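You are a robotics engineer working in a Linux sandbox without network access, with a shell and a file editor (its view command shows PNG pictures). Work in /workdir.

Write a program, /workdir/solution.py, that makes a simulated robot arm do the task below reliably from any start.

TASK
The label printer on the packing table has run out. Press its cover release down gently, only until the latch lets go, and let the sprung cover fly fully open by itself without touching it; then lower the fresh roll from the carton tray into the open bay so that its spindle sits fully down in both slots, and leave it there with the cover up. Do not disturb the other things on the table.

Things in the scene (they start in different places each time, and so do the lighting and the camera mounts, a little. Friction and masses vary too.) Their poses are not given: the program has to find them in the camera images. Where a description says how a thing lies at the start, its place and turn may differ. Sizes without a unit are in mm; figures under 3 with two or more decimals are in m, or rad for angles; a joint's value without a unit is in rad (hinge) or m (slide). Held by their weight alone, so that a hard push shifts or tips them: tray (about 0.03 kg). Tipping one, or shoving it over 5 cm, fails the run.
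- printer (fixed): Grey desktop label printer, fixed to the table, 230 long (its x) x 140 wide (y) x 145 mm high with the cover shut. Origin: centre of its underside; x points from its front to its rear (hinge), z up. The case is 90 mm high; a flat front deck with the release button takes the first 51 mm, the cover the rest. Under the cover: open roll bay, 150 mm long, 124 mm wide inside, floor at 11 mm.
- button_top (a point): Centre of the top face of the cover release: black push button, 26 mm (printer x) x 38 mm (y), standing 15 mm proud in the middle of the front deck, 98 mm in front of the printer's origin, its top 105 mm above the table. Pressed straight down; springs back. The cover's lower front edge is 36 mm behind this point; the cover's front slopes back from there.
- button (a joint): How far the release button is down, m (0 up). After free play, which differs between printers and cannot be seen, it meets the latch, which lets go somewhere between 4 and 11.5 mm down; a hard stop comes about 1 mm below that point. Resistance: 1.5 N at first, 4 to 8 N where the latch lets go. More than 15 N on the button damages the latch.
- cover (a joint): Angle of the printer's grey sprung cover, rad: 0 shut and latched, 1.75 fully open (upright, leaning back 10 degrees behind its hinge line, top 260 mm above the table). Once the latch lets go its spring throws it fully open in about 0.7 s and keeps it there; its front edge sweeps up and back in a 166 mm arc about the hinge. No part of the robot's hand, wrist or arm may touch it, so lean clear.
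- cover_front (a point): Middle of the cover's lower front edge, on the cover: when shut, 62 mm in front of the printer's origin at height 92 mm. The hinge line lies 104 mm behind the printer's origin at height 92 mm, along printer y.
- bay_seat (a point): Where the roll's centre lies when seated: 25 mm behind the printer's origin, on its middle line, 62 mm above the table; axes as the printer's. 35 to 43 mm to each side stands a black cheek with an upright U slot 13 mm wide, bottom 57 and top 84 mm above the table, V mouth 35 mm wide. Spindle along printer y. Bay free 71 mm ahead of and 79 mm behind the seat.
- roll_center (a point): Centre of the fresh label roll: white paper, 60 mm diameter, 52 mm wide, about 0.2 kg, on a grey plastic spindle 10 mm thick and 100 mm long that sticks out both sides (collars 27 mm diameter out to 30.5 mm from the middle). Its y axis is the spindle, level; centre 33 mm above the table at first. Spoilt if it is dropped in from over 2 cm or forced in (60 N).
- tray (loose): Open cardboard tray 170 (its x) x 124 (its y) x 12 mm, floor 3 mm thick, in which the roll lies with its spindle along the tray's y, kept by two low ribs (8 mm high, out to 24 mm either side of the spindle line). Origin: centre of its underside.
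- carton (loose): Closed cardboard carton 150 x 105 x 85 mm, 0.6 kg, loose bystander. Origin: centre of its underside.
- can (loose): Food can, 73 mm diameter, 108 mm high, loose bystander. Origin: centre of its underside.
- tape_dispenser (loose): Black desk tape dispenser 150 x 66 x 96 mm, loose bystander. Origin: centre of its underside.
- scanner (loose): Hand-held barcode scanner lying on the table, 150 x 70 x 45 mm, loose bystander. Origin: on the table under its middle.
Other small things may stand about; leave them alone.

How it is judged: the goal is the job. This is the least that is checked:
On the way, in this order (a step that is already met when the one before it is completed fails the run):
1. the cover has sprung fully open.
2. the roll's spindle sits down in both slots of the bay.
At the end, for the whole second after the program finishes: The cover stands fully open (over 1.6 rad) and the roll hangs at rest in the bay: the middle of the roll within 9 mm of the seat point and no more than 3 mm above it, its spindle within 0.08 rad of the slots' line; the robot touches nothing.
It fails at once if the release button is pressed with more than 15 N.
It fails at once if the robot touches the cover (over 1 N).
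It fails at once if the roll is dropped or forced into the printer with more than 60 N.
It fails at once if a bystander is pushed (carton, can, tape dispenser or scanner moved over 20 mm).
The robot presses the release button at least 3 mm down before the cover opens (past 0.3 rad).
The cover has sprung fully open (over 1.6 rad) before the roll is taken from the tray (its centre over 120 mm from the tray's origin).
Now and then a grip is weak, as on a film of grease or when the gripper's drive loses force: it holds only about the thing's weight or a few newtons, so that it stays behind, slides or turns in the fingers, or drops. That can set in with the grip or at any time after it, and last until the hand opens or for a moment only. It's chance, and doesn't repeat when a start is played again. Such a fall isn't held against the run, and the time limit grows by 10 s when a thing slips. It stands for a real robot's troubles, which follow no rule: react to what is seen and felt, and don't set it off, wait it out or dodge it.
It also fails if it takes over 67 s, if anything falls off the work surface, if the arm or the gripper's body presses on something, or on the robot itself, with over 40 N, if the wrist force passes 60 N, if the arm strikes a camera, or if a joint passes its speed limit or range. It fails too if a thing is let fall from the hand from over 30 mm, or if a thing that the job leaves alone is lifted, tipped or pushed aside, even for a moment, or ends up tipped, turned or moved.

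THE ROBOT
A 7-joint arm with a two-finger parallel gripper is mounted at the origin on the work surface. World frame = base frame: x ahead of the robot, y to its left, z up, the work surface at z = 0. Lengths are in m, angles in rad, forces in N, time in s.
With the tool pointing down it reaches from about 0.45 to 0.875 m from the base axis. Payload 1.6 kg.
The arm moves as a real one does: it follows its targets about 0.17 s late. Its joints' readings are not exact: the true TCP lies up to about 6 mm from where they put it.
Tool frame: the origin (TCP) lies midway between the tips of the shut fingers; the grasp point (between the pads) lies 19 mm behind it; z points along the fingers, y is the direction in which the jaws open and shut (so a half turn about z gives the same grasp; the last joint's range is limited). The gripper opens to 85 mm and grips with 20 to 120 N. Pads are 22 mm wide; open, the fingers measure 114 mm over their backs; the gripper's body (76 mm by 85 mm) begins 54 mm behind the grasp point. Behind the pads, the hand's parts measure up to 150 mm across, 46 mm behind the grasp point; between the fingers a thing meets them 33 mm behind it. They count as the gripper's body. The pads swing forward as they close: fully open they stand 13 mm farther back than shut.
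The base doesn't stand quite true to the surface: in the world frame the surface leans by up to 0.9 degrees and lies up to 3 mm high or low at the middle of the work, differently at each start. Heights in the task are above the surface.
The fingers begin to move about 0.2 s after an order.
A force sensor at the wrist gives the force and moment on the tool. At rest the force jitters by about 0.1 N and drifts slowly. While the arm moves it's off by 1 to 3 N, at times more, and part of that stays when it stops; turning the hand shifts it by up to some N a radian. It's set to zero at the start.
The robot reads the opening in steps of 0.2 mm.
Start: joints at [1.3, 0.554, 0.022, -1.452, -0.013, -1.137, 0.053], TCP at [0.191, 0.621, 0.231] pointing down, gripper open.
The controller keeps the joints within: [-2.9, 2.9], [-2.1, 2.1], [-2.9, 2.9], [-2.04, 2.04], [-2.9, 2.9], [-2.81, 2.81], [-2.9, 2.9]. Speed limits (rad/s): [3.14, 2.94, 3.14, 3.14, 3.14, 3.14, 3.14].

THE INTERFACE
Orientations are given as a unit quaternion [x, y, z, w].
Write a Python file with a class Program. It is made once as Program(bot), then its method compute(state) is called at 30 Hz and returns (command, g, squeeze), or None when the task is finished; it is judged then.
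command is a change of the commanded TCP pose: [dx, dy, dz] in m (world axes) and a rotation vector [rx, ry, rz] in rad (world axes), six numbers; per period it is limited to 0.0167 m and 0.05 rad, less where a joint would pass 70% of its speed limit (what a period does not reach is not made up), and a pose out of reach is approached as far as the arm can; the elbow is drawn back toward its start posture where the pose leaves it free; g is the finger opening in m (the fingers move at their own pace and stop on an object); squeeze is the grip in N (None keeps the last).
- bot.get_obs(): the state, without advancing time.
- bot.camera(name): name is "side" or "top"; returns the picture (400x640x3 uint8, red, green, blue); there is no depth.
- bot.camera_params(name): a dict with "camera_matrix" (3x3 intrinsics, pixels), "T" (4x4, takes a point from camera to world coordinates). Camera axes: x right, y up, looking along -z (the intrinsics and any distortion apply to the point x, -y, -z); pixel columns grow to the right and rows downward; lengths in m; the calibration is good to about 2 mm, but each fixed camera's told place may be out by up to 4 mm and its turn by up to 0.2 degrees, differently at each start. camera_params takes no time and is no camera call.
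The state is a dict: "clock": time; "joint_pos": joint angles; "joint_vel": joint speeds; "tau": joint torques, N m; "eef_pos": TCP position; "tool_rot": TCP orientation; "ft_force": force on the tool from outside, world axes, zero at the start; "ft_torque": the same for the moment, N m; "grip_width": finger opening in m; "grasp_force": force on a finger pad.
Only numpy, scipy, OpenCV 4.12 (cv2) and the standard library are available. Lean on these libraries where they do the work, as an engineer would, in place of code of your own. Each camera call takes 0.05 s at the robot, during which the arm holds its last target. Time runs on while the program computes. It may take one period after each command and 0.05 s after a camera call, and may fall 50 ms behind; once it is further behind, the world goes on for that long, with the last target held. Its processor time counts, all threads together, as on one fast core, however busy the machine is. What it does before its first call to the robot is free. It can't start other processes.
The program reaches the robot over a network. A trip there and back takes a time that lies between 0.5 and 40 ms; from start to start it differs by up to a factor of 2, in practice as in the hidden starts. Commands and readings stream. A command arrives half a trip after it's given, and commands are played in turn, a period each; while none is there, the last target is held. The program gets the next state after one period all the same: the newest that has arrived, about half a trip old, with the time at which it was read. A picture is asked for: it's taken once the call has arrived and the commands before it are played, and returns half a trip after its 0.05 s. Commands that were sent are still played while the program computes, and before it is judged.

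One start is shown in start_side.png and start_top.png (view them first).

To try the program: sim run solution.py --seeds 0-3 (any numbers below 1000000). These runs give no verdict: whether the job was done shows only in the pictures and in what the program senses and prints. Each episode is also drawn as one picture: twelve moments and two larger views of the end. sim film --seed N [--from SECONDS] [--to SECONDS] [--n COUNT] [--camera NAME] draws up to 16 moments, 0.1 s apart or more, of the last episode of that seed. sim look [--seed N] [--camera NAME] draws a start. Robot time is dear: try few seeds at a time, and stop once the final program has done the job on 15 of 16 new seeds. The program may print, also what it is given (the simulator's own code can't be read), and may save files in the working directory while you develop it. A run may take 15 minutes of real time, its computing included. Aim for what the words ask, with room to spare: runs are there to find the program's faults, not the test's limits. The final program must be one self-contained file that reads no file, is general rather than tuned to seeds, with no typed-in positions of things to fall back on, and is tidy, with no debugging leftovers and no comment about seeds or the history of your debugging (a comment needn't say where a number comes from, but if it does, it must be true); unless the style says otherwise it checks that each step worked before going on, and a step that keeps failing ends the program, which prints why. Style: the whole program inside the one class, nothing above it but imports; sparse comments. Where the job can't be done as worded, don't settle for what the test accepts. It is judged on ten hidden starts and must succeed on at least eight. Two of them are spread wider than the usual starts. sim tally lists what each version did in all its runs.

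View /workdir/start_side.png

View /workdir/start_top.png

```bash
cd /workdir; ls -la; sim --help; sim run --help; sim look --help; sim film --help; nproc; python3 -c "import cv2,scipy,numpy;print(cv2.__version__,scipy.__version__,numpy.__version__)"; python3 -c "import matplotlib"
```

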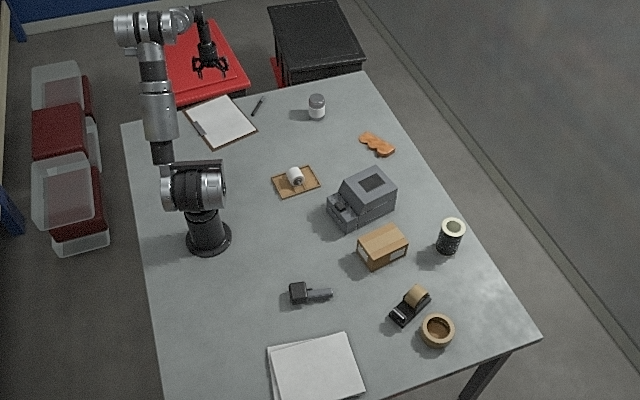

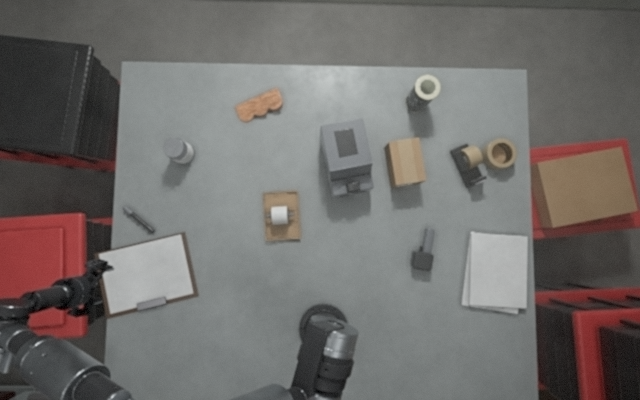

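```text
total 700
drwxr-xr-x  3 agent agent   4096 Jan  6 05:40 .
drwxr-xr-x 23 root  root    4096 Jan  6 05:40 ..
drwxr-xr-x  2 agent agent   4096 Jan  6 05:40 pics
-rw-r--r--  1 agent agent 398561 Jan  1  1970 start_side.png
-rw-r--r--  1 agent agent 302588 Jan  1  1970 start_top.png
usage: sim [-h] {run,look,film,tally} ...

positional arguments:
  {run,look,film,tally}

options:
  -h, --help            show this help message and exit
usage: sim run [-h] [--seeds SEEDS] [--film] program

positional arguments:
  program

options:
  -h, --help     show this help message and exit
  --seeds SEEDS
  --film
usage: sim look [-h] [--seed SEED] [--camera CAMERA]

options:
  -h, --help       show this help message and exit
  --seed SEED
  --camera CAMERA
usage: sim film [-h] [--seed SEED] [--from START] [--to STOP] [--n N]
                [--camera CAMERA]

options:
  -h, --help       show this help message and exit
  --seed SEED
  --from START
  --to STOP
  --n N
  --camera CAMERA
4
4.12.0 1.16.1 2.3.5
Traceback (most recent call last):
  File "<string>", line 1, in <module>
    import matplotlib
ModuleNotFoundError: No module named 'matplotlib'
```

```bash
cd /workdir; mkdir -p data; cat > grab.py <<'E'
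import numpy as np, cv2, pickle, time, os
class Program:
    def __init__(s,bot):
        s.bot=bot
    def compute(s,st):
        d={'st':st}
        for c in('side','top'):
            d[c]=[s.bot.camera(c) for i in range(4)]; d[c+'_p']=s.bot.camera_params(c)
        n=len([f for f in os.listdir('data') if f.startswith('g')])
        pickle.dump(d,open('data/g%d.pkl'%time.time_ns(),'wb'))
        np.set_printoptions(precision=4,suppress=True)
        print(st,d['side_p'],d['top_p'])
        return None
E
time sim run grab.py --seeds 0; ls data pics; sim look --seed 1; sim tally
```

```text
seed 0: ran (1.91 s)
  peaks (forces smoothed over 0.04 s; joint_speed as a share of its limit): {'wrist_N': 0.03, 'joint_speed': 0.0}
  printed:
    {'clock': 0.0, 'joint_pos': array([ 1.3002,  0.5544,  0.0225, -1.4525, -0.0129, -1.1366,  0.0528]), 'joint_vel': array([-0.0016, -0.0007, -0.0016,  0.0004,  0.001 ,  0.0015,  0.0002]), 'tau': array([ -0.0727, -41.468 ,  -1.688 ,  12.5546,  -0.5271,  -0.0389,
             0.0223]), 'eef_pos': array([0.1911, 0.6207, 0.2304]), 'tool_rot': array([ 0.8044,  0.594 , -0.0007,  0.0005]), 'ft_force': array([0., 0., 0.]), 'ft_torque': array([-0.0032, -0.002 , -0.0047]), 'grasp_force': 0.0, 'grip_width': 0.085337} {'camera_matrix': array([[505.7749,   0.    , 316.2525],
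           [  0.    , 505.7749, 191.27  ],
           [  0.    ,   0.    ,   1.    ]]), 'T': array([[ 0.9464,  0.2423, -0.2133,  0.0217],
           [-0.3228,  0.7162, -0.6187, -1.1589],
           [ 0.0029,  0.6545,  0.7561,  1.5333],
           [ 0.    ,  0.    ,  0.    ,  1.    ]])} {'camera_matrix': array([[346.8711,   0.    , 320.0562],
           [  0.    , 346.8711, 201.1615],
           [  0.    ,   0.    ,   1.    ]]), 'T': array([[-0.0059,  0.9972, -0.0743,  0.3432],
           [-1.    , -0.0064, -0.0056,  0.0134],
           [-0.006 ,  0.0743,  0.9972,  1.2275],
           [ 0.    ,  0.    ,  0.    ,  1.    ]])}
1 run
data:
g1799214045716218517.pkl

pics:
picture: /workdir/pics/look_1.png
version 1, grab.py: 1 runs, on seeds 0; peak wrist force 0 N, highest fall 0 mm, largest shift of a thing to be left alone 0 mm
The program as it stands hasn't run.

real	0m4.190s
user	0m0.023s
sys	0m0.004s
```

View /workdir/pics/look_1.png

```bash
cd /workdir; ls . data pics; for s in 2 3 4 5 6 7; do sim look --seed $s --camera top; done; python3 -c "
import cv2,glob
for f in glob.glob('pics/*'):print(f,cv2.imread(f).shape)"
```

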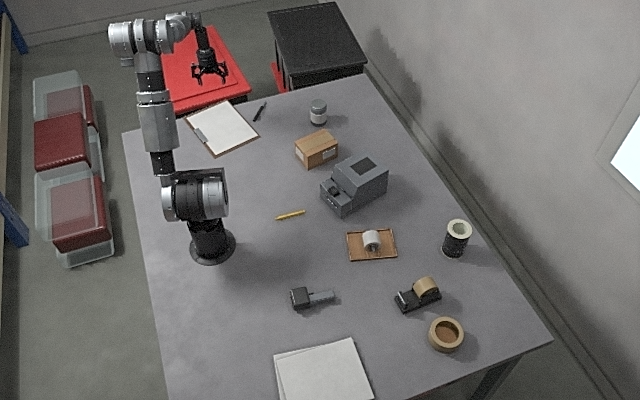

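```text
.:
data
grab.py
pics
start_side.png
start_top.png

data:
g1799214045716218517.pkl

pics:
look_1.png
picture: /workdir/pics/look_2.png
picture: /workdir/pics/look_3.png
picture: /workdir/pics/look_4.png
picture: /workdir/pics/look_5.png
picture: /workdir/pics/look_6.png
picture: /workdir/pics/look_7.png
pics/look_5.png (400, 640, 3)
pics/look_4.png (400, 640, 3)
pics/look_3.png (400, 640, 3)
pics/look_6.png (400, 640, 3)
pics/look_7.png (400, 640, 3)
pics/look_1.png (400, 640, 3)
pics/look_2.png (400, 640, 3)
```

```bash
cd /workdir; sed -i '/print(st/d' grab.py; mv data/g*.pkl data/s0.pkl; for s in $(seq 1 15); do sim run grab.py --seeds $s >/dev/null; mv data/g*.pkl data/s$s.pkl; done
cat > mont.py <<'E'
import pickle,cv2,numpy as np
D=[pickle.load(open(f'data/s{i}.pkl','rb')) for i in range(16)]
for c,(x0,x1,y0,y1) in dict(top=(140,500,50,310),side=(180,540,70,330)).items():
    t=[cv2.resize(d[c][0][y0:y1,x0:x1,::-1],None,fx=1.35,fy=1.35,interpolation=cv2.INTER_CUBIC) for d in D]
    cv2.imwrite(f'm_{c}.png',np.vstack([np.hstack(t[i*4:i*4+4]) for i in range(4)]))
for d in D:
    print(d['top_p'].keys(),d['top_p']['camera_matrix'][0],d['top_p']['T'][:3,3].round(3),d['side_p']['T'][:3,3].round(3),[np.std(np.array(d[c],float),0).mean().round(2) for c in('top','side')])
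E
python3 mont.py
```

View /workdir/m_top.png

View /workdir/m_side.png

```text
dict_keys(['camera_matrix', 'T']) [346.87112902   0.         320.05621467] [0.343 0.013 1.228] [ 0.022 -1.159  1.533] [np.float64(1.25), np.float64(2.55)]
dict_keys(['camera_matrix', 'T']) [346.87112902   0.         320.05621467] [0.342 0.034 1.249] [ 0.04  -1.13   1.561] [np.float64(1.24), np.float64(2.46)]
dict_keys(['camera_matrix', 'T']) [346.87112902   0.         320.05621467] [0.333 0.038 1.252] [ 0.013 -1.146  1.564] [np.float64(1.29), np.float64(2.63)]
dict_keys(['camera_matrix', 'T']) [346.87112902   0.         320.05621467] [0.332 0.029 1.248] [-0.022 -1.131  1.526] [np.float64(1.31), np.float64(2.66)]
dict_keys(['camera_matrix', 'T']) [346.87112902   0.         320.05621467] [0.34  0.024 1.254] [ 0.05  -1.155  1.579] [np.float64(1.25), np.float64(2.58)]
dict_keys(['camera_matrix', 'T']) [346.87112902   0.         320.05621467] [0.338 0.029 1.237] [ 0.004 -1.154  1.543] [np.float64(1.33), np.float64(2.53)]
dict_keys(['camera_matrix', 'T']) [346.87112902   0.         320.05621467] [0.379 0.015 1.242] [ 0.039 -1.15   1.556] [np.float64(1.3), np.float64(3.05)]
dict_keys(['camera_matrix', 'T']) [346.87112902   0.         320.05621467] [0.318 0.01  1.231] [-0.007 -1.17   1.543] [np.float64(1.24), np.float64(2.62)]
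dict_keys(['camera_matrix', 'T']) [346.87112902   0.         320.05621467] [0.364 0.045 1.243] [ 0.044 -1.141  1.582] [np.float64(1.39), np.float64(2.66)]
dict_keys(['camera_matrix', 'T']) [346.87112902   0.         320.05621467] [0.349 0.039 1.251] [ 0.051 -1.122  1.573] [np.float64(1.28), np.float64(2.65)]
dict_keys(['camera_matrix', 'T']) [346.87112902   0.         320.05621467] [0.376 0.02  1.258] [ 0.052 -1.136  1.575] [np.float64(1.31), np.float64(2.45)]
dict_keys(['camera_matrix', 'T']) [346.87112902   0.         320.05621467] [0.328 0.032 1.254] [ 0.018 -1.14   1.582] [np.float64(1.28), np.float64(2.76)]
dict_keys(['camera_matrix', 'T']) [346.87112902   0.         320.05621467] [0.334 0.051 1.24 ] [-0.01  -1.119  1.578] [np.float64(1.28), np.float64(2.57)]
dict_keys(['camera_matrix', 'T']) [346.87112902   0.         320.05621467] [0.373 0.025 1.253] [ 0.023 -1.147  1.569] [np.float64(1.34), np.float64(2.58)]
dict_keys(['camera_matrix', 'T']) [346.87112902   0.         320.05621467] [0.35  0.039 1.243] [ 0.002 -1.141  1.562] [np.float64(1.35), np.float64(3.41)]
dict_keys(['camera_matrix', 'T']) [346.87112902   0.         320.05621467] [0.33  0.024 1.249] [ 0.012 -1.154  1.553] [np.float64(1.21), np.float64(2.6)]
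```

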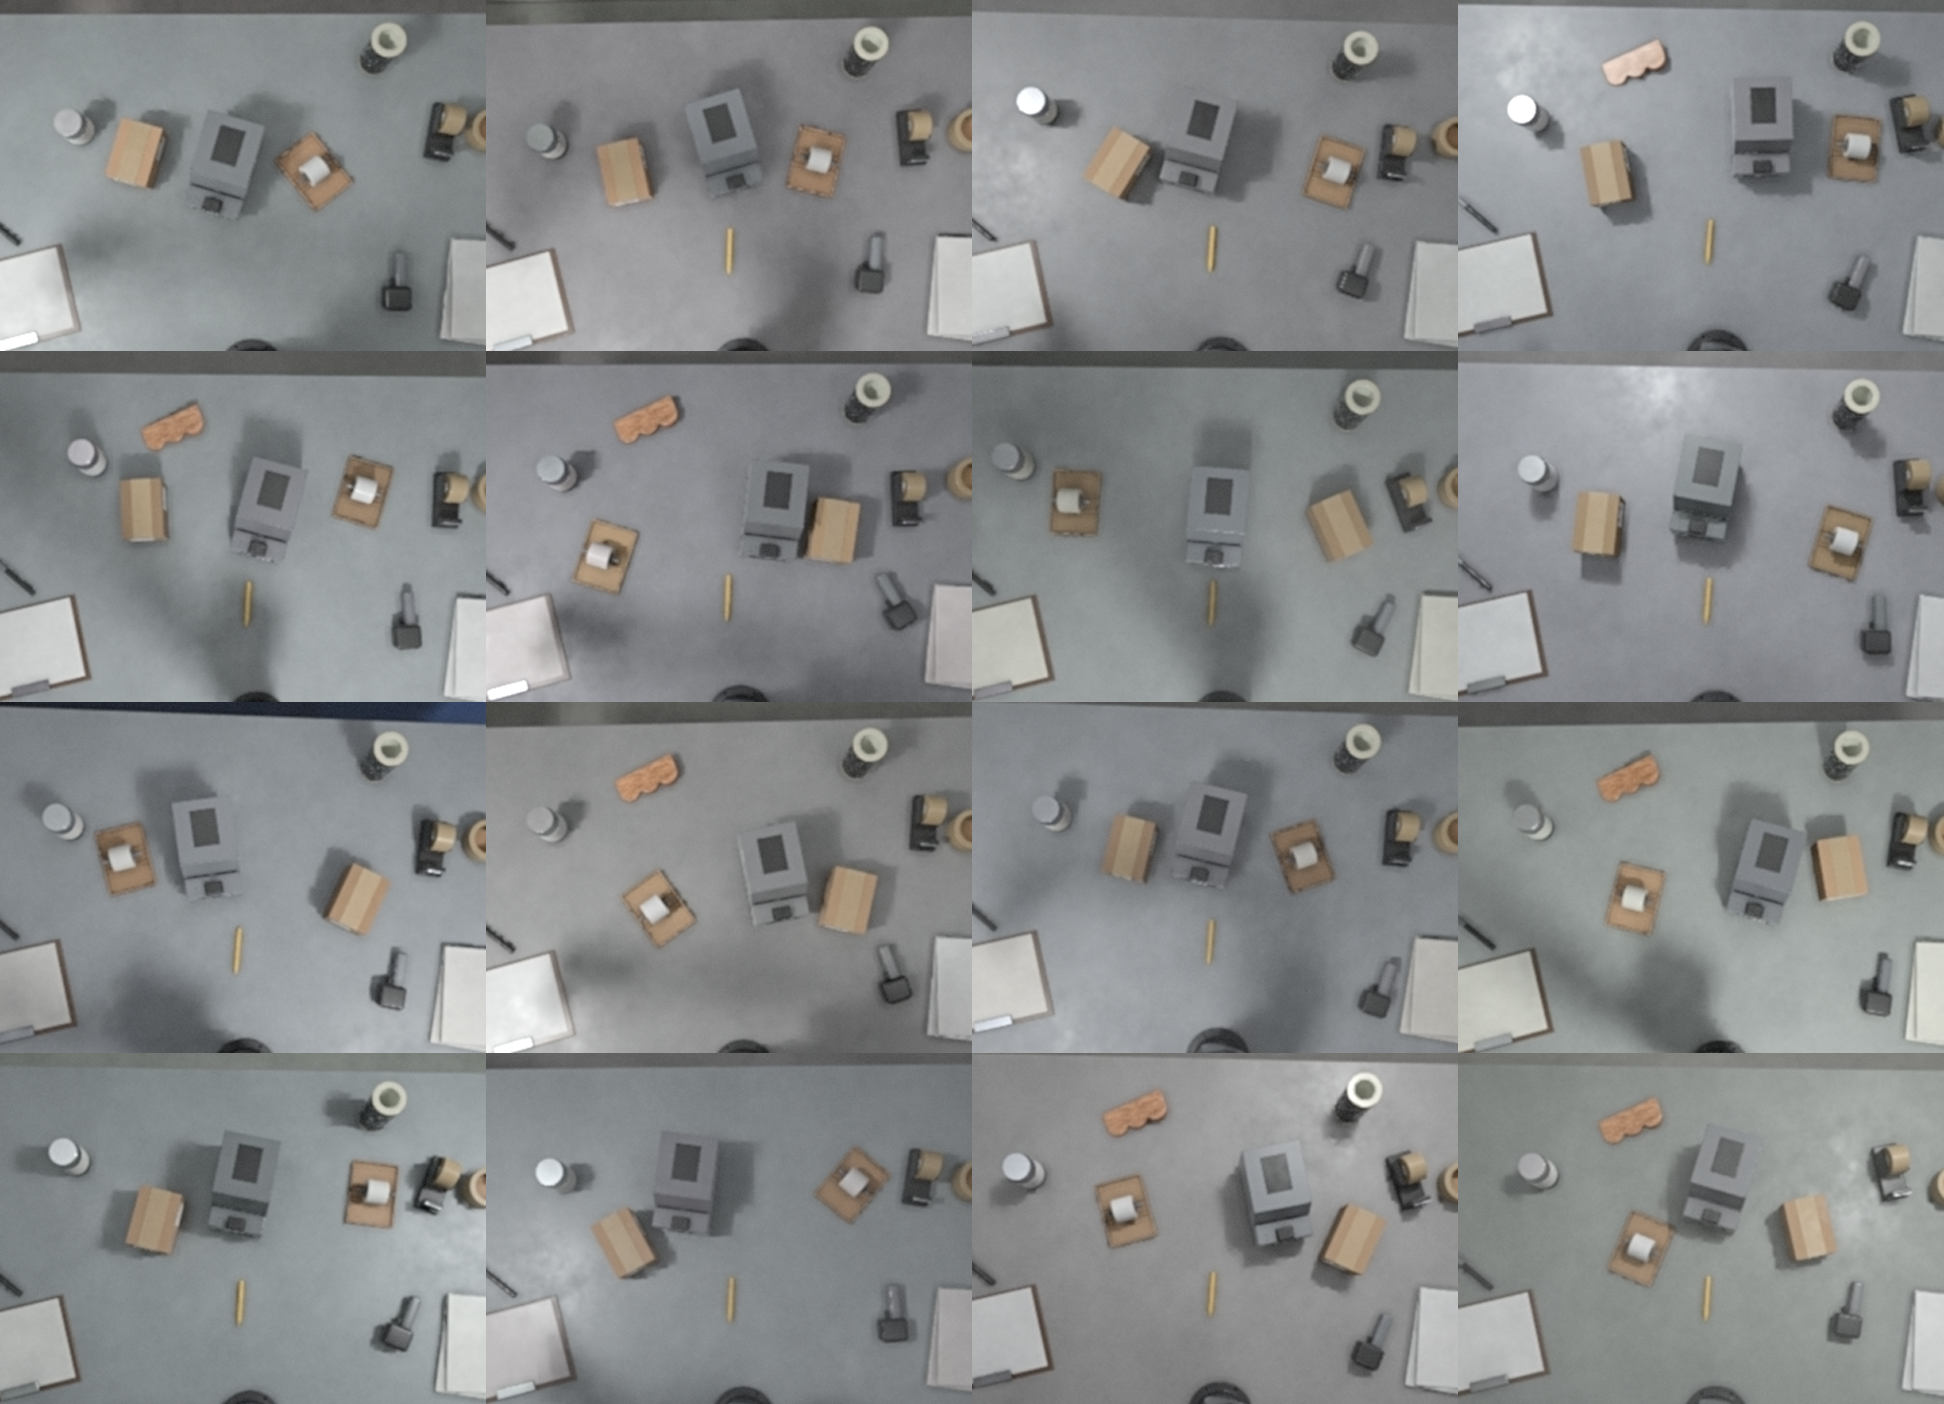

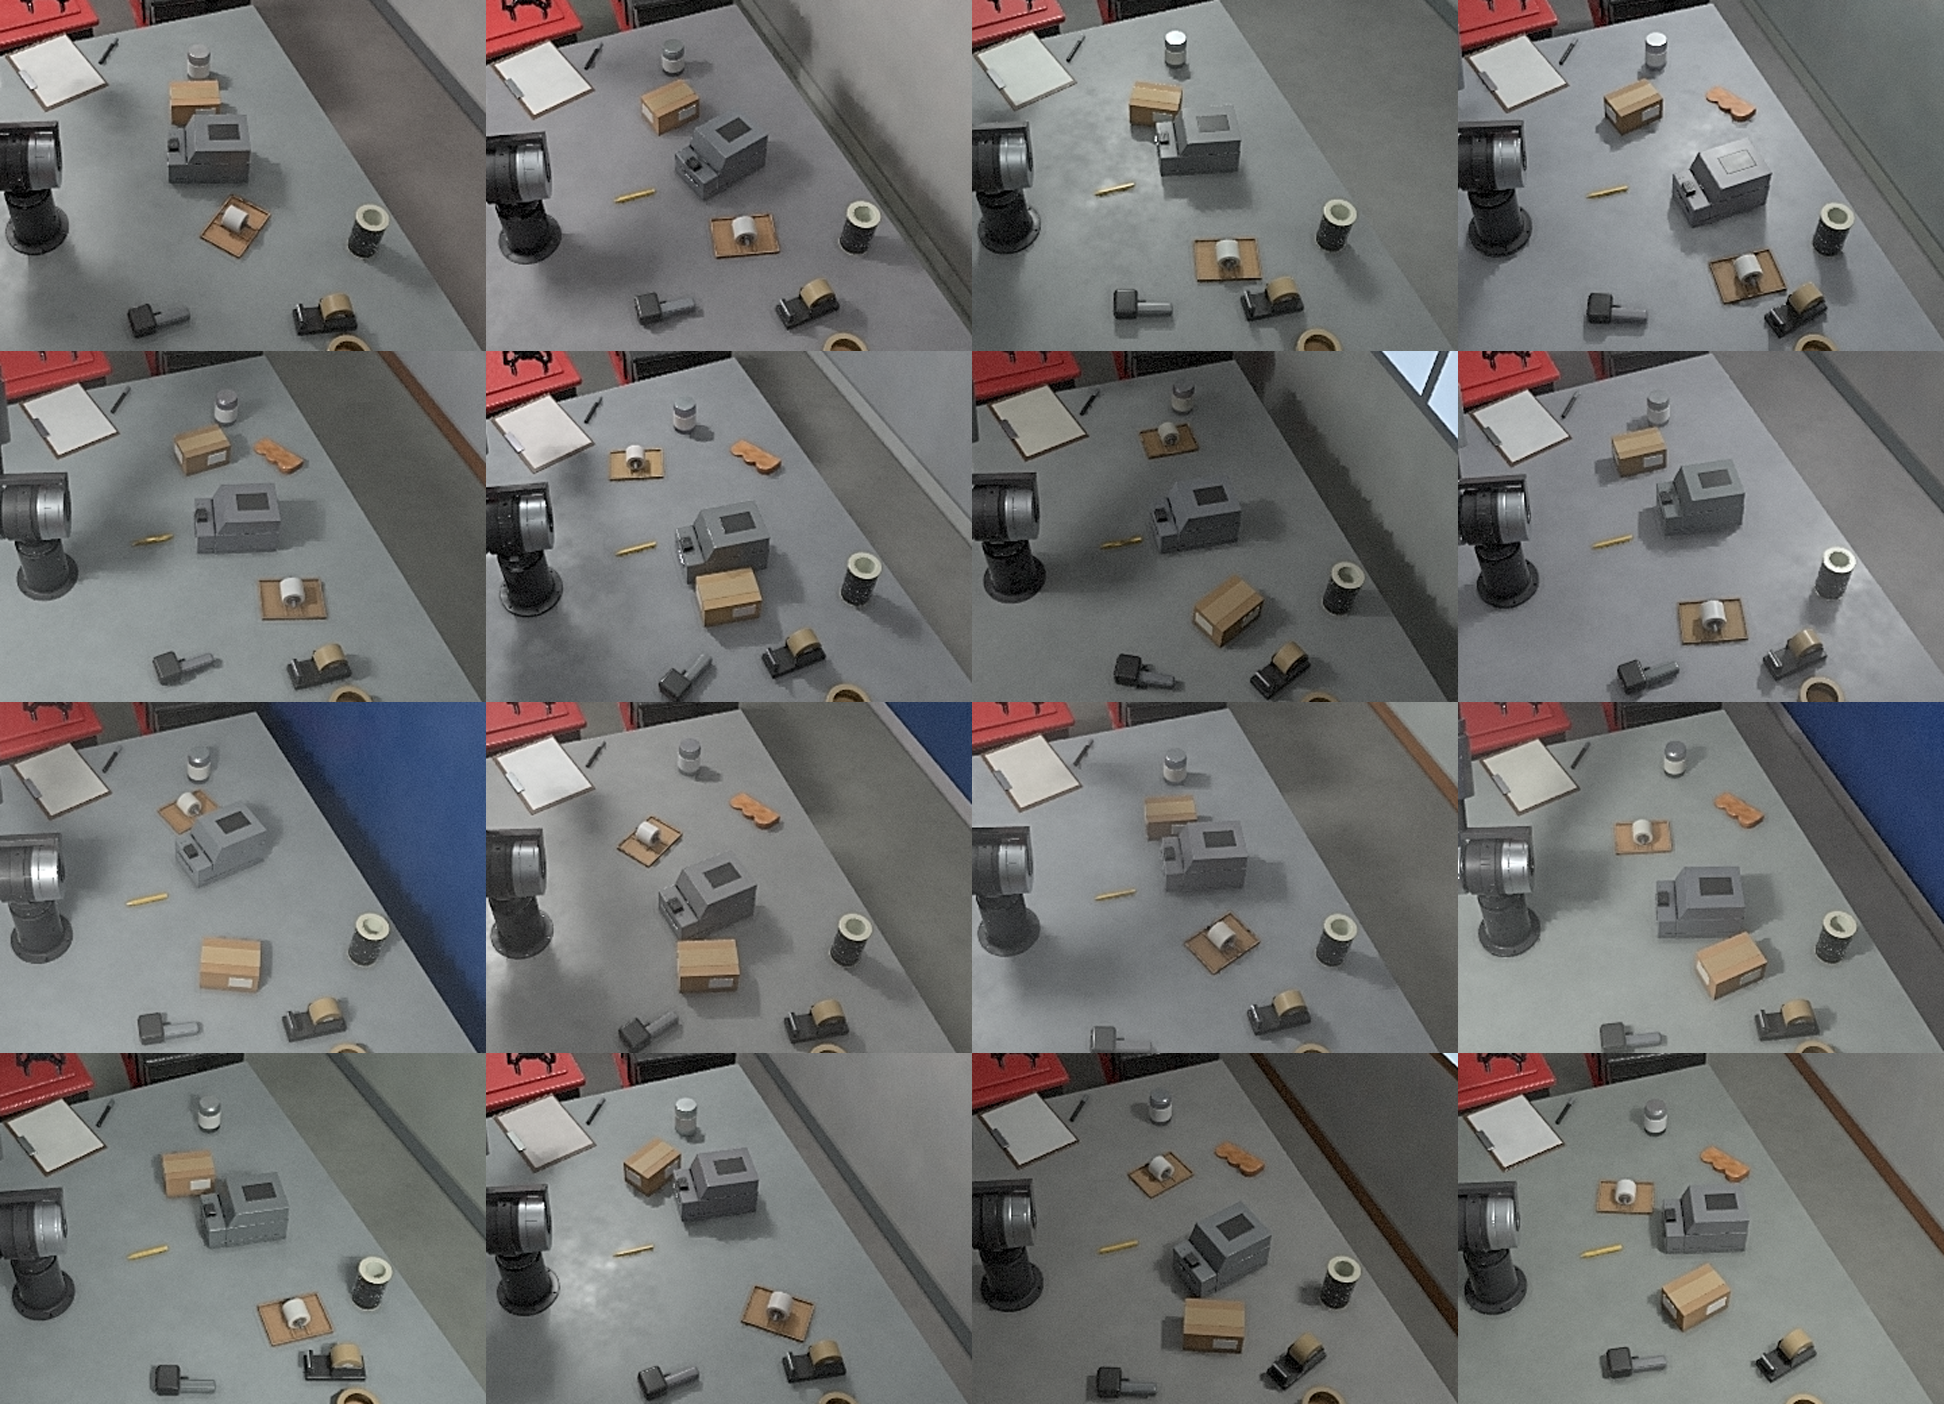

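```bash
cd /workdir; cat > z.py <<'E'
import pickle,cv2,numpy as np
rows=[]
for i,ct,cs in [(0,(335,172),(345,205)),(4,(365,167),(375,218)),(3,(395,148),(375,235))]:
    d=pickle.load(open(f'data/s{i}.pkl','rb'));r=[]
    for c,(x,y) in (('top',ct),('side',cs)):
        im=np.mean(d[c],0)[y-58:y+58,x-75:x+75,::-1]
        r.append(cv2.resize(np.clip(im*1.35,0,255),None,fx=6,fy=6,interpolation=cv2.INTER_CUBIC))
    rows.append(np.hstack(r))
cv2.imwrite('z.png',np.vstack(rows))
E
python3 z.py
```

View /workdir/z.png

```text
[ WARN:0@0.239] global loadsave.cpp:1063 imwrite_ Unsupported depth image for selected encoder is fallbacked to CV_8U.
```

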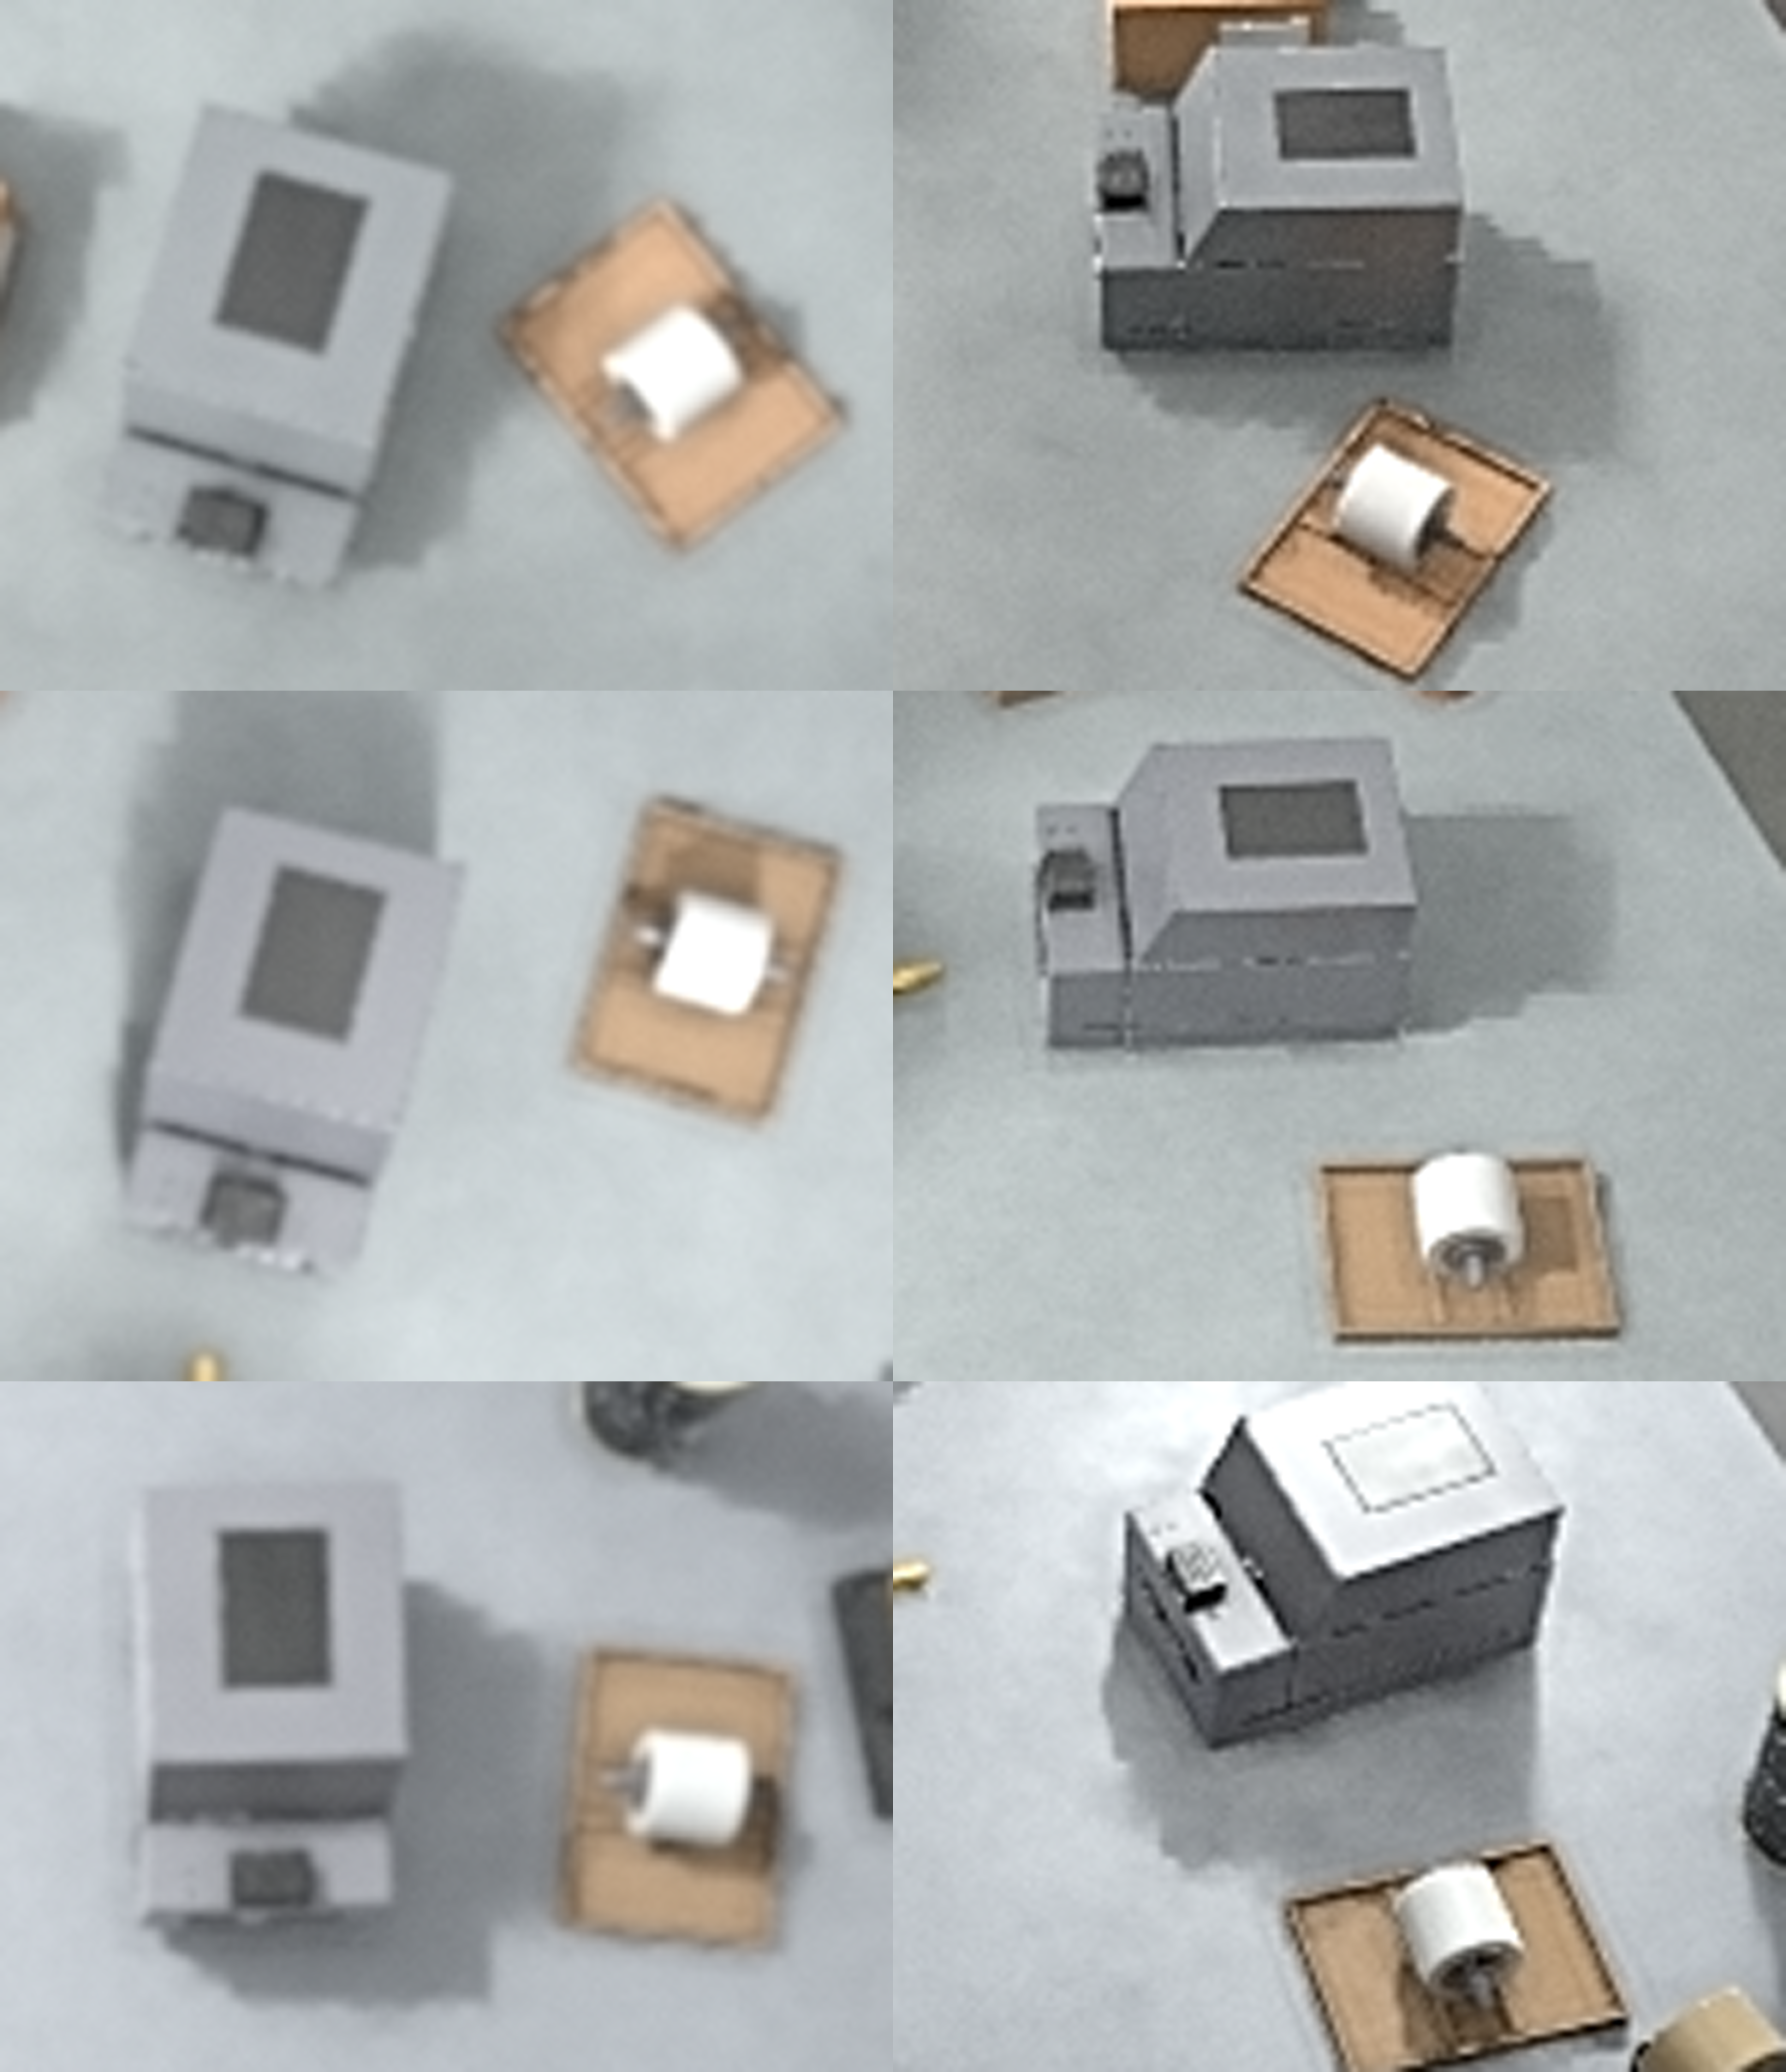

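```bash
cd /workdir; cat > vis.py <<'E'
import itertools
import cv2
import numpy as np
from scipy import ndimage
from scipy.spatial.transform import Rotation as Rot


class V:
    def look(self, names=("top", "side"), frames=3):
        for name in names:
            image = np.mean([self.bot.camera(name) for _ in range(frames)], axis=0, dtype=np.float32)
            level = np.log(cv2.GaussianBlur(image, (0, 0), 0.7 if name == "side" else 0.4) + 25)
            slopes = [cv2.Scharr(level, -1, *d, scale=1 / 32) for d in ((1, 0), (0, 1))]
            self.cams[name].update(level=level, slopes=slopes)

    def project(self, name, points):
        cam = self.cams[name]
        p = (points - cam["T"][:3, 3]) @ (cam["T"][:3, :3] * [1, -1, -1]) @ cam["camera_matrix"].T
        return p[..., :2] / p[..., 2:] + cam["shift"]

    def unproject(self, name, pixels, height):
        cam = self.cams[name]
        uv = np.insert(pixels - cam["shift"], 2, 1.0, axis=-1)
        ray = uv @ np.linalg.inv(cam["camera_matrix"]).T @ (cam["T"][:3, :3] * [1, -1, -1]).T
        return cam["T"][:3, 3] + ray * (height - cam["T"][2, 3]) / ray[..., 2:]

    @staticmethod
    def sample(image, pixels):
        grid = pixels.reshape(len(pixels), -1, 2).astype(np.float32)
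        return cv2.remap(image, grid, None, cv2.INTER_CUBIC).reshape(*pixels.shape[:-1], -1)

    @staticmethod
    def place(poses, points):
        """Body points in the world, for each pose (x, y, z, yaw, tilt about the body's x)."""
        turn = Rot.from_euler("ZX", poses[:, 3:]).as_matrix()
        out = points.reshape(-1, 3) @ turn.transpose(0, 2, 1) + poses[:, None, :3]
        return out.reshape(len(poses), *points.shape)

    def contrast(self, name, segments, samples=6):
        """Mean colour slope across each world segment, and its length in pixels."""
        ends = self.project(name, segments)
        span = ends[..., 1, :] - ends[..., 0, :]
        length = np.linalg.norm(span, axis=-1) + 1e-6
        steps = (np.arange(samples)[:, None] + 0.5) / samples
        pixels = ends[..., :1, :] + steps * span[..., None, :]
        du, dv = (self.sample(s, pixels).mean(axis=-2) for s in self.cams[name]["slopes"])
        return (du * span[..., 1:] - dv * span[..., :1]) / length[..., None], length

    def edge_score(self, name, poses, edges):
        slope, length = self.contrast(name, self.place(poses, edges))
        strength = np.sqrt((slope ** 2).mean(axis=-1))
        return (length * strength / (strength + 0.05)).sum(axis=-1) / length.sum(axis=-1)

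    @staticmethod
    def outline(x0, x1, half, z):
        corners = np.array([[x0, -half, z], [x1, -half, z], [x1, half, z], [x0, half, z]]) / 1000
        return np.stack([corners, np.roll(corners, -1, axis=0)], axis=1)

    @staticmethod
    def climb(score, pose, steps, halvings=5):
        """Pattern search for the best-scoring pose."""
        moves = np.array(list(itertools.product(*[(0, -s, s) if s else (0,) for s in steps])))
        for _ in range(halvings):
            for _ in range(6):
                values = score(pose + moves)
                best = np.argmax(values)
                pose = pose + moves[best]
                if best == 0:
                    break
            moves = moves / 2
        return values[best], pose

    P=dict(w0=0,w1=85,wh=29,t0=-36,t1=113,th=70,d1=-64)
    def printer_edges(self, name, pose):
        P=self.P
        eye = Rot.from_euler("z", -pose[3]).apply(self.cams[name]["T"][:3, 3] - pose[:3])
        y = 70 * np.sign(eye[1])
        lines = [[[-62, s, 92], [P['t0'], s, 145]] for s in (-70, 70)]
        if abs(eye[1]) > 0.3:
            lines += [[[-115, y, 0], [115, y, 0]], [[-115, y, 0], [-115, y, 90]], [[115, y, 0], [115, y, 145]]]
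        if eye[0] < -0.35:
            lines += [[[-115, -70, 0], [-115, 70, 0]], [[-115, -y, 0], [-115, -y, 90]]]
        return np.concatenate([self.outline(P['w0'], P['w1'], P['wh'], 145), self.outline(P['t0'], P['t1'], P['th'], 145),
                               self.outline(-115, P['d1'], 70, 90), self.outline(-111, -85, 19, 105),
                               np.array(lines) / 1000])

    def find_printer(self):
        cell, corner = 0.004, np.array([0.25, -0.6])
        grid = np.stack(np.meshgrid(np.arange(200), np.arange(300), indexing="ij"), axis=-1)
        plane = np.insert(corner + cell * grid, 2, 0.145, axis=-1)
        maps = [self.sample(c["level"], self.project(n, plane)).mean(axis=-1) for n, c in self.cams.items()]
        slopes = [np.gradient(cv2.GaussianBlur(m, (0, 0), 0.7)) for m in maps]
        P=self.P
        lid = np.concatenate([self.outline(P['w0'], P['w1'], P['wh'], 145), self.outline(P['t0'], P['t1'], P['th'], 145)])
        yaws = np.radians(np.arange(-88, 89, 4))
        votes = np.zeros((len(yaws), *grid.shape[:2]), np.float32)
        for vote, yaw in zip(votes, yaws):
            ends = self.place(np.array([[0, 0, 0, yaw, 0]]), lid)[0, :, :, 1::-1] / cell + 36
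            for k, normal in enumerate((yaw + np.pi / 2, yaw)):
                kernel = np.zeros((73, 73), np.float32)
                cv2.polylines(kernel, np.round(ends[k::2]).astype(np.int32), False, 1.0)
                across = [np.abs(dx * np.cos(normal) + dy * np.sin(normal)) for dx, dy in slopes]
                along = [np.abs(dy * np.cos(normal) - dx * np.sin(normal)) for dx, dy in slopes]
                vote += cv2.filter2D(np.float32(sum((a - b) / (a + b + 0.03) for a, b in zip(across, along))), -1, kernel)
        peaks = np.argwhere(votes == ndimage.maximum_filter(votes, 7))
        fits = []
        for k, i, j in peaks[np.argsort(-votes[tuple(peaks.T)])[:5]]:
            pose = np.array([*plane[i, j, :2], 0, yaws[k], 0])
            views = {}
            for name in self.cams:
                edges = self.printer_edges(name, pose)
                near = pose + np.array(list(itertools.product(*[np.arange(-5, 6) * 0.003] * 2, [0], [-0.035, 0, 0.035], [0])))
                score = lambda p: self.edge_score(name, p, edges)
                views[name] = self.climb(score, near[np.argmax(score(near))], (0.002, 0.002, 0, 0.02, 0))
            fits.append(views)
        fits.sort(key=lambda v:-(v['top'][0]+v['side'][0]))
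        return fits
E
cat > off.py <<'E'
import pickle,numpy as np
np.set_printoptions(precision=4,suppress=True,linewidth=160)
class Bot:
    def __init__(s,f): s.d=pickle.load(open(f,'rb'));s.i=0
    def camera(s,n): s.i+=1; return s.d[n][s.i%len(s.d[n])]
    def camera_params(s,n): return s.d[n+'_p']
    def get_obs(s): return s.d['st']
def mk(V,i):
    v=V();v.bot=Bot(f'data/s{i}.pkl');v.cams={n:dict(v.bot.camera_params(n),shift=np.zeros(2)) for n in('top','side')};v.look();return v
E
cat > t1.py <<'E'
from vis import *;from off import *;import time
R=[]
for i in range(16):
    v=mk(V,i);t=time.process_time();F=v.find_printer();f=F[0];R.append((v,f))
    print(i,round(time.process_time()-t,2),np.array([g['top'][0]+g['side'][0] for g in F]).round(2),f['top'][1][[0,1,3]],(f['side'][1]-f['top'][1])[[0,1,3]])
for it in range(3):
    for k in V.P:
        b=V.P[k];ds=np.arange(-5,5.1,.25);S=[]
        for d in ds:
            V.P[k]=b+d;S.append([sum(v.edge_score(n,f[n][1][None],v.printer_edges(n,f[n][1]))[0] for v,f in R) for n in('top','side')])
        S=np.array(S);V.P[k]=b+ds[S.sum(1).argmax()];print(k,V.P[k],b+ds[S.argmax(0)],end='; ')
    print()
    for v,f in R:
        for n in f:
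            e=v.printer_edges(n,f[n][1]);f[n]=v.climb(lambda p:v.edge_score(n,p,e),f[n][1],(.002,.002,0,.02,0))
T=[]
for v,f in R:
    print(round(f['top'][0],2),round(f['side'][0],2),(f['side'][1]-f['top'][1])[[0,1,3]])
    for n in f:
        e=v.project(n,v.place(f[n][1][None],v.printer_edges(n,f[n][1])))[0];c=e.mean((0,1)).astype(int)-50
        im=cv2.resize(v.bot.d[n][0][c[1]:c[1]+100,c[0]:c[0]+100,::-1],None,fx=5,fy=5,interpolation=cv2.INTER_CUBIC)
        cv2.polylines(im,np.round((e-c+.5)*5-.5).astype(np.int32),False,(0,255,0));T.append(im)
cv2.imwrite('z.png',np.vstack([np.hstack(T[i*4:i*4+4]) for i in range(3)]))
E
python3 t1.py
```

View /workdir/z.png

```text
0 0.49 [1.25 1.12 0.89 0.84 0.71] [ 0.5189  0.0688 -0.2993] [-0.0018 -0.0004 -0.005 ]
1 0.49 [1.19 0.66 0.53 0.53 0.5 ] [0.5733 0.04   0.2655] [ 0.0035 -0.0132  0.0062]
2 0.48 [1.22 1.03 0.84 0.71 0.62] [ 0.5843  0.066  -0.2618] [0.0051 0.0029 0.0025]
3 0.49 [1.23 0.84 0.68 0.62 0.62] [ 0.5999 -0.0974  0.0411] [-0.     -0.0054 -0.015 ]
4 0.49 [1.16 1.02 0.84 0.69 0.51] [ 0.5445 -0.0163 -0.2518] [-0.0032 -0.0036 -0.0038]
5 0.49 [1.22 0.87 0.72 0.62 0.54] [ 0.521  -0.0887 -0.1234] [ 0.0002  0.0028 -0.0062]
6 0.5 [1.04 0.9  0.63 0.53 0.49] [ 0.5289  0.0146 -0.0861] [0.0074 0.0079 0.0138]
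7 0.5 [1.19 0.82 0.81 0.69 0.65] [ 0.5884  0.0395 -0.1584] [-0.0034  0.0034 -0.0025]
8 0.5 [1.06 0.78 0.76 0.66 0.58] [0.562  0.1037 0.1671] [-0.0016 -0.0054 -0.0025]
9 0.67 [1.24 0.62 0.58 0.55 0.52] [ 0.508  -0.0855  0.1519] [-0.0093  0.0014  0.0138]
10 0.61 [1.1  0.99 0.8  0.66 0.58] [ 0.58    0.0414 -0.2457] [-0.0064  0.0059  0.0537]
11 0.56 [1.14 0.97 0.74 0.62 0.49] [ 0.5059 -0.1145 -0.2893] [0.0048 0.0009 0.0238]
12 0.56 [1.22 0.89 0.85 0.84 0.82] [ 0.6012  0.0261 -0.2019] [-0.0027  0.0009  0.025 ]
13 0.61 [1.27 0.88 0.82 0.66 0.6 ] [ 0.6095  0.1409 -0.1359] [-0.0096 -0.0063 -0.0075]
14 0.6 [1.29 0.95 0.87 0.83 0.66] [ 0.5611 -0.1247  0.2319] [ 0.0004 -0.005  -0.0025]
15 0.59 [1.18 0.81 0.78 0.66 0.64] [ 0.6104 -0.0031 -0.2705] [-0.0035 -0.0058  0.0025]
w0 0.5 [0.75 0.  ]; w1 88.0 [87.75 88.25]; wh 30.25 [30.25 29.75]; t0 -38.5 [-38.75 -38.5 ]; t1 113.0 [113.  113.5]; th 69.5 [69.25 70.  ]; d1 -64.25 [-64.5 -64. ]; 
w0 0.5 [0.5 0.5]; w1 87.5 [87.5 87.5]; wh 30.5 [30.25 30.75]; t0 -39.0 [-39. -39.]; t1 112.75 [112.75 113.  ]; th 69.25 [69. 70.]; d1 -64.5 [-64.75 -64.25]; 
w0 0.25 [0.25 0.5 ]; w1 87.25 [87.25 87.  ]; wh 30.5 [30.25 30.75]; t0 -39.25 [-39.25 -39.  ]; t1 112.5 [112.25 112.75]; th 69.25 [69. 70.]; d1 -64.75 [-65.   -64.75]; 
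0.58 0.68 [-0.0024  0.001  -0.0188]
0.57 0.64 [ 0.0038 -0.0135  0.0038]
0.56 0.68 [0.005  0.0029 0.0025]
0.61 0.64 [ 0.0028 -0.003  -0.0025]
0.57 0.61 [-0.0034 -0.0036  0.0063]
0.6 0.64 [0.0007 0.0023 0.0087]
0.46 0.57 [ 0.007   0.0051 -0.0062]
0.6 0.61 [-0.0032  0.0036  0.0038]
0.54 0.54 [-0.0011 -0.0071 -0.0125]
0.62 0.65 [-0.0095  0.0013  0.01  ]
0.54 0.6 [-0.0066  0.0058  0.0412]
0.57 0.61 [0.0046 0.0006 0.0187]
0.62 0.61 [-0.0029  0.0006  0.0162]
0.57 0.71 [-0.0086 -0.0059 -0.0138]
0.61 0.7 [ 0.0005 -0.005  -0.0013]
0.54 0.65 [-0.0021 -0.0058 -0.0038]
```

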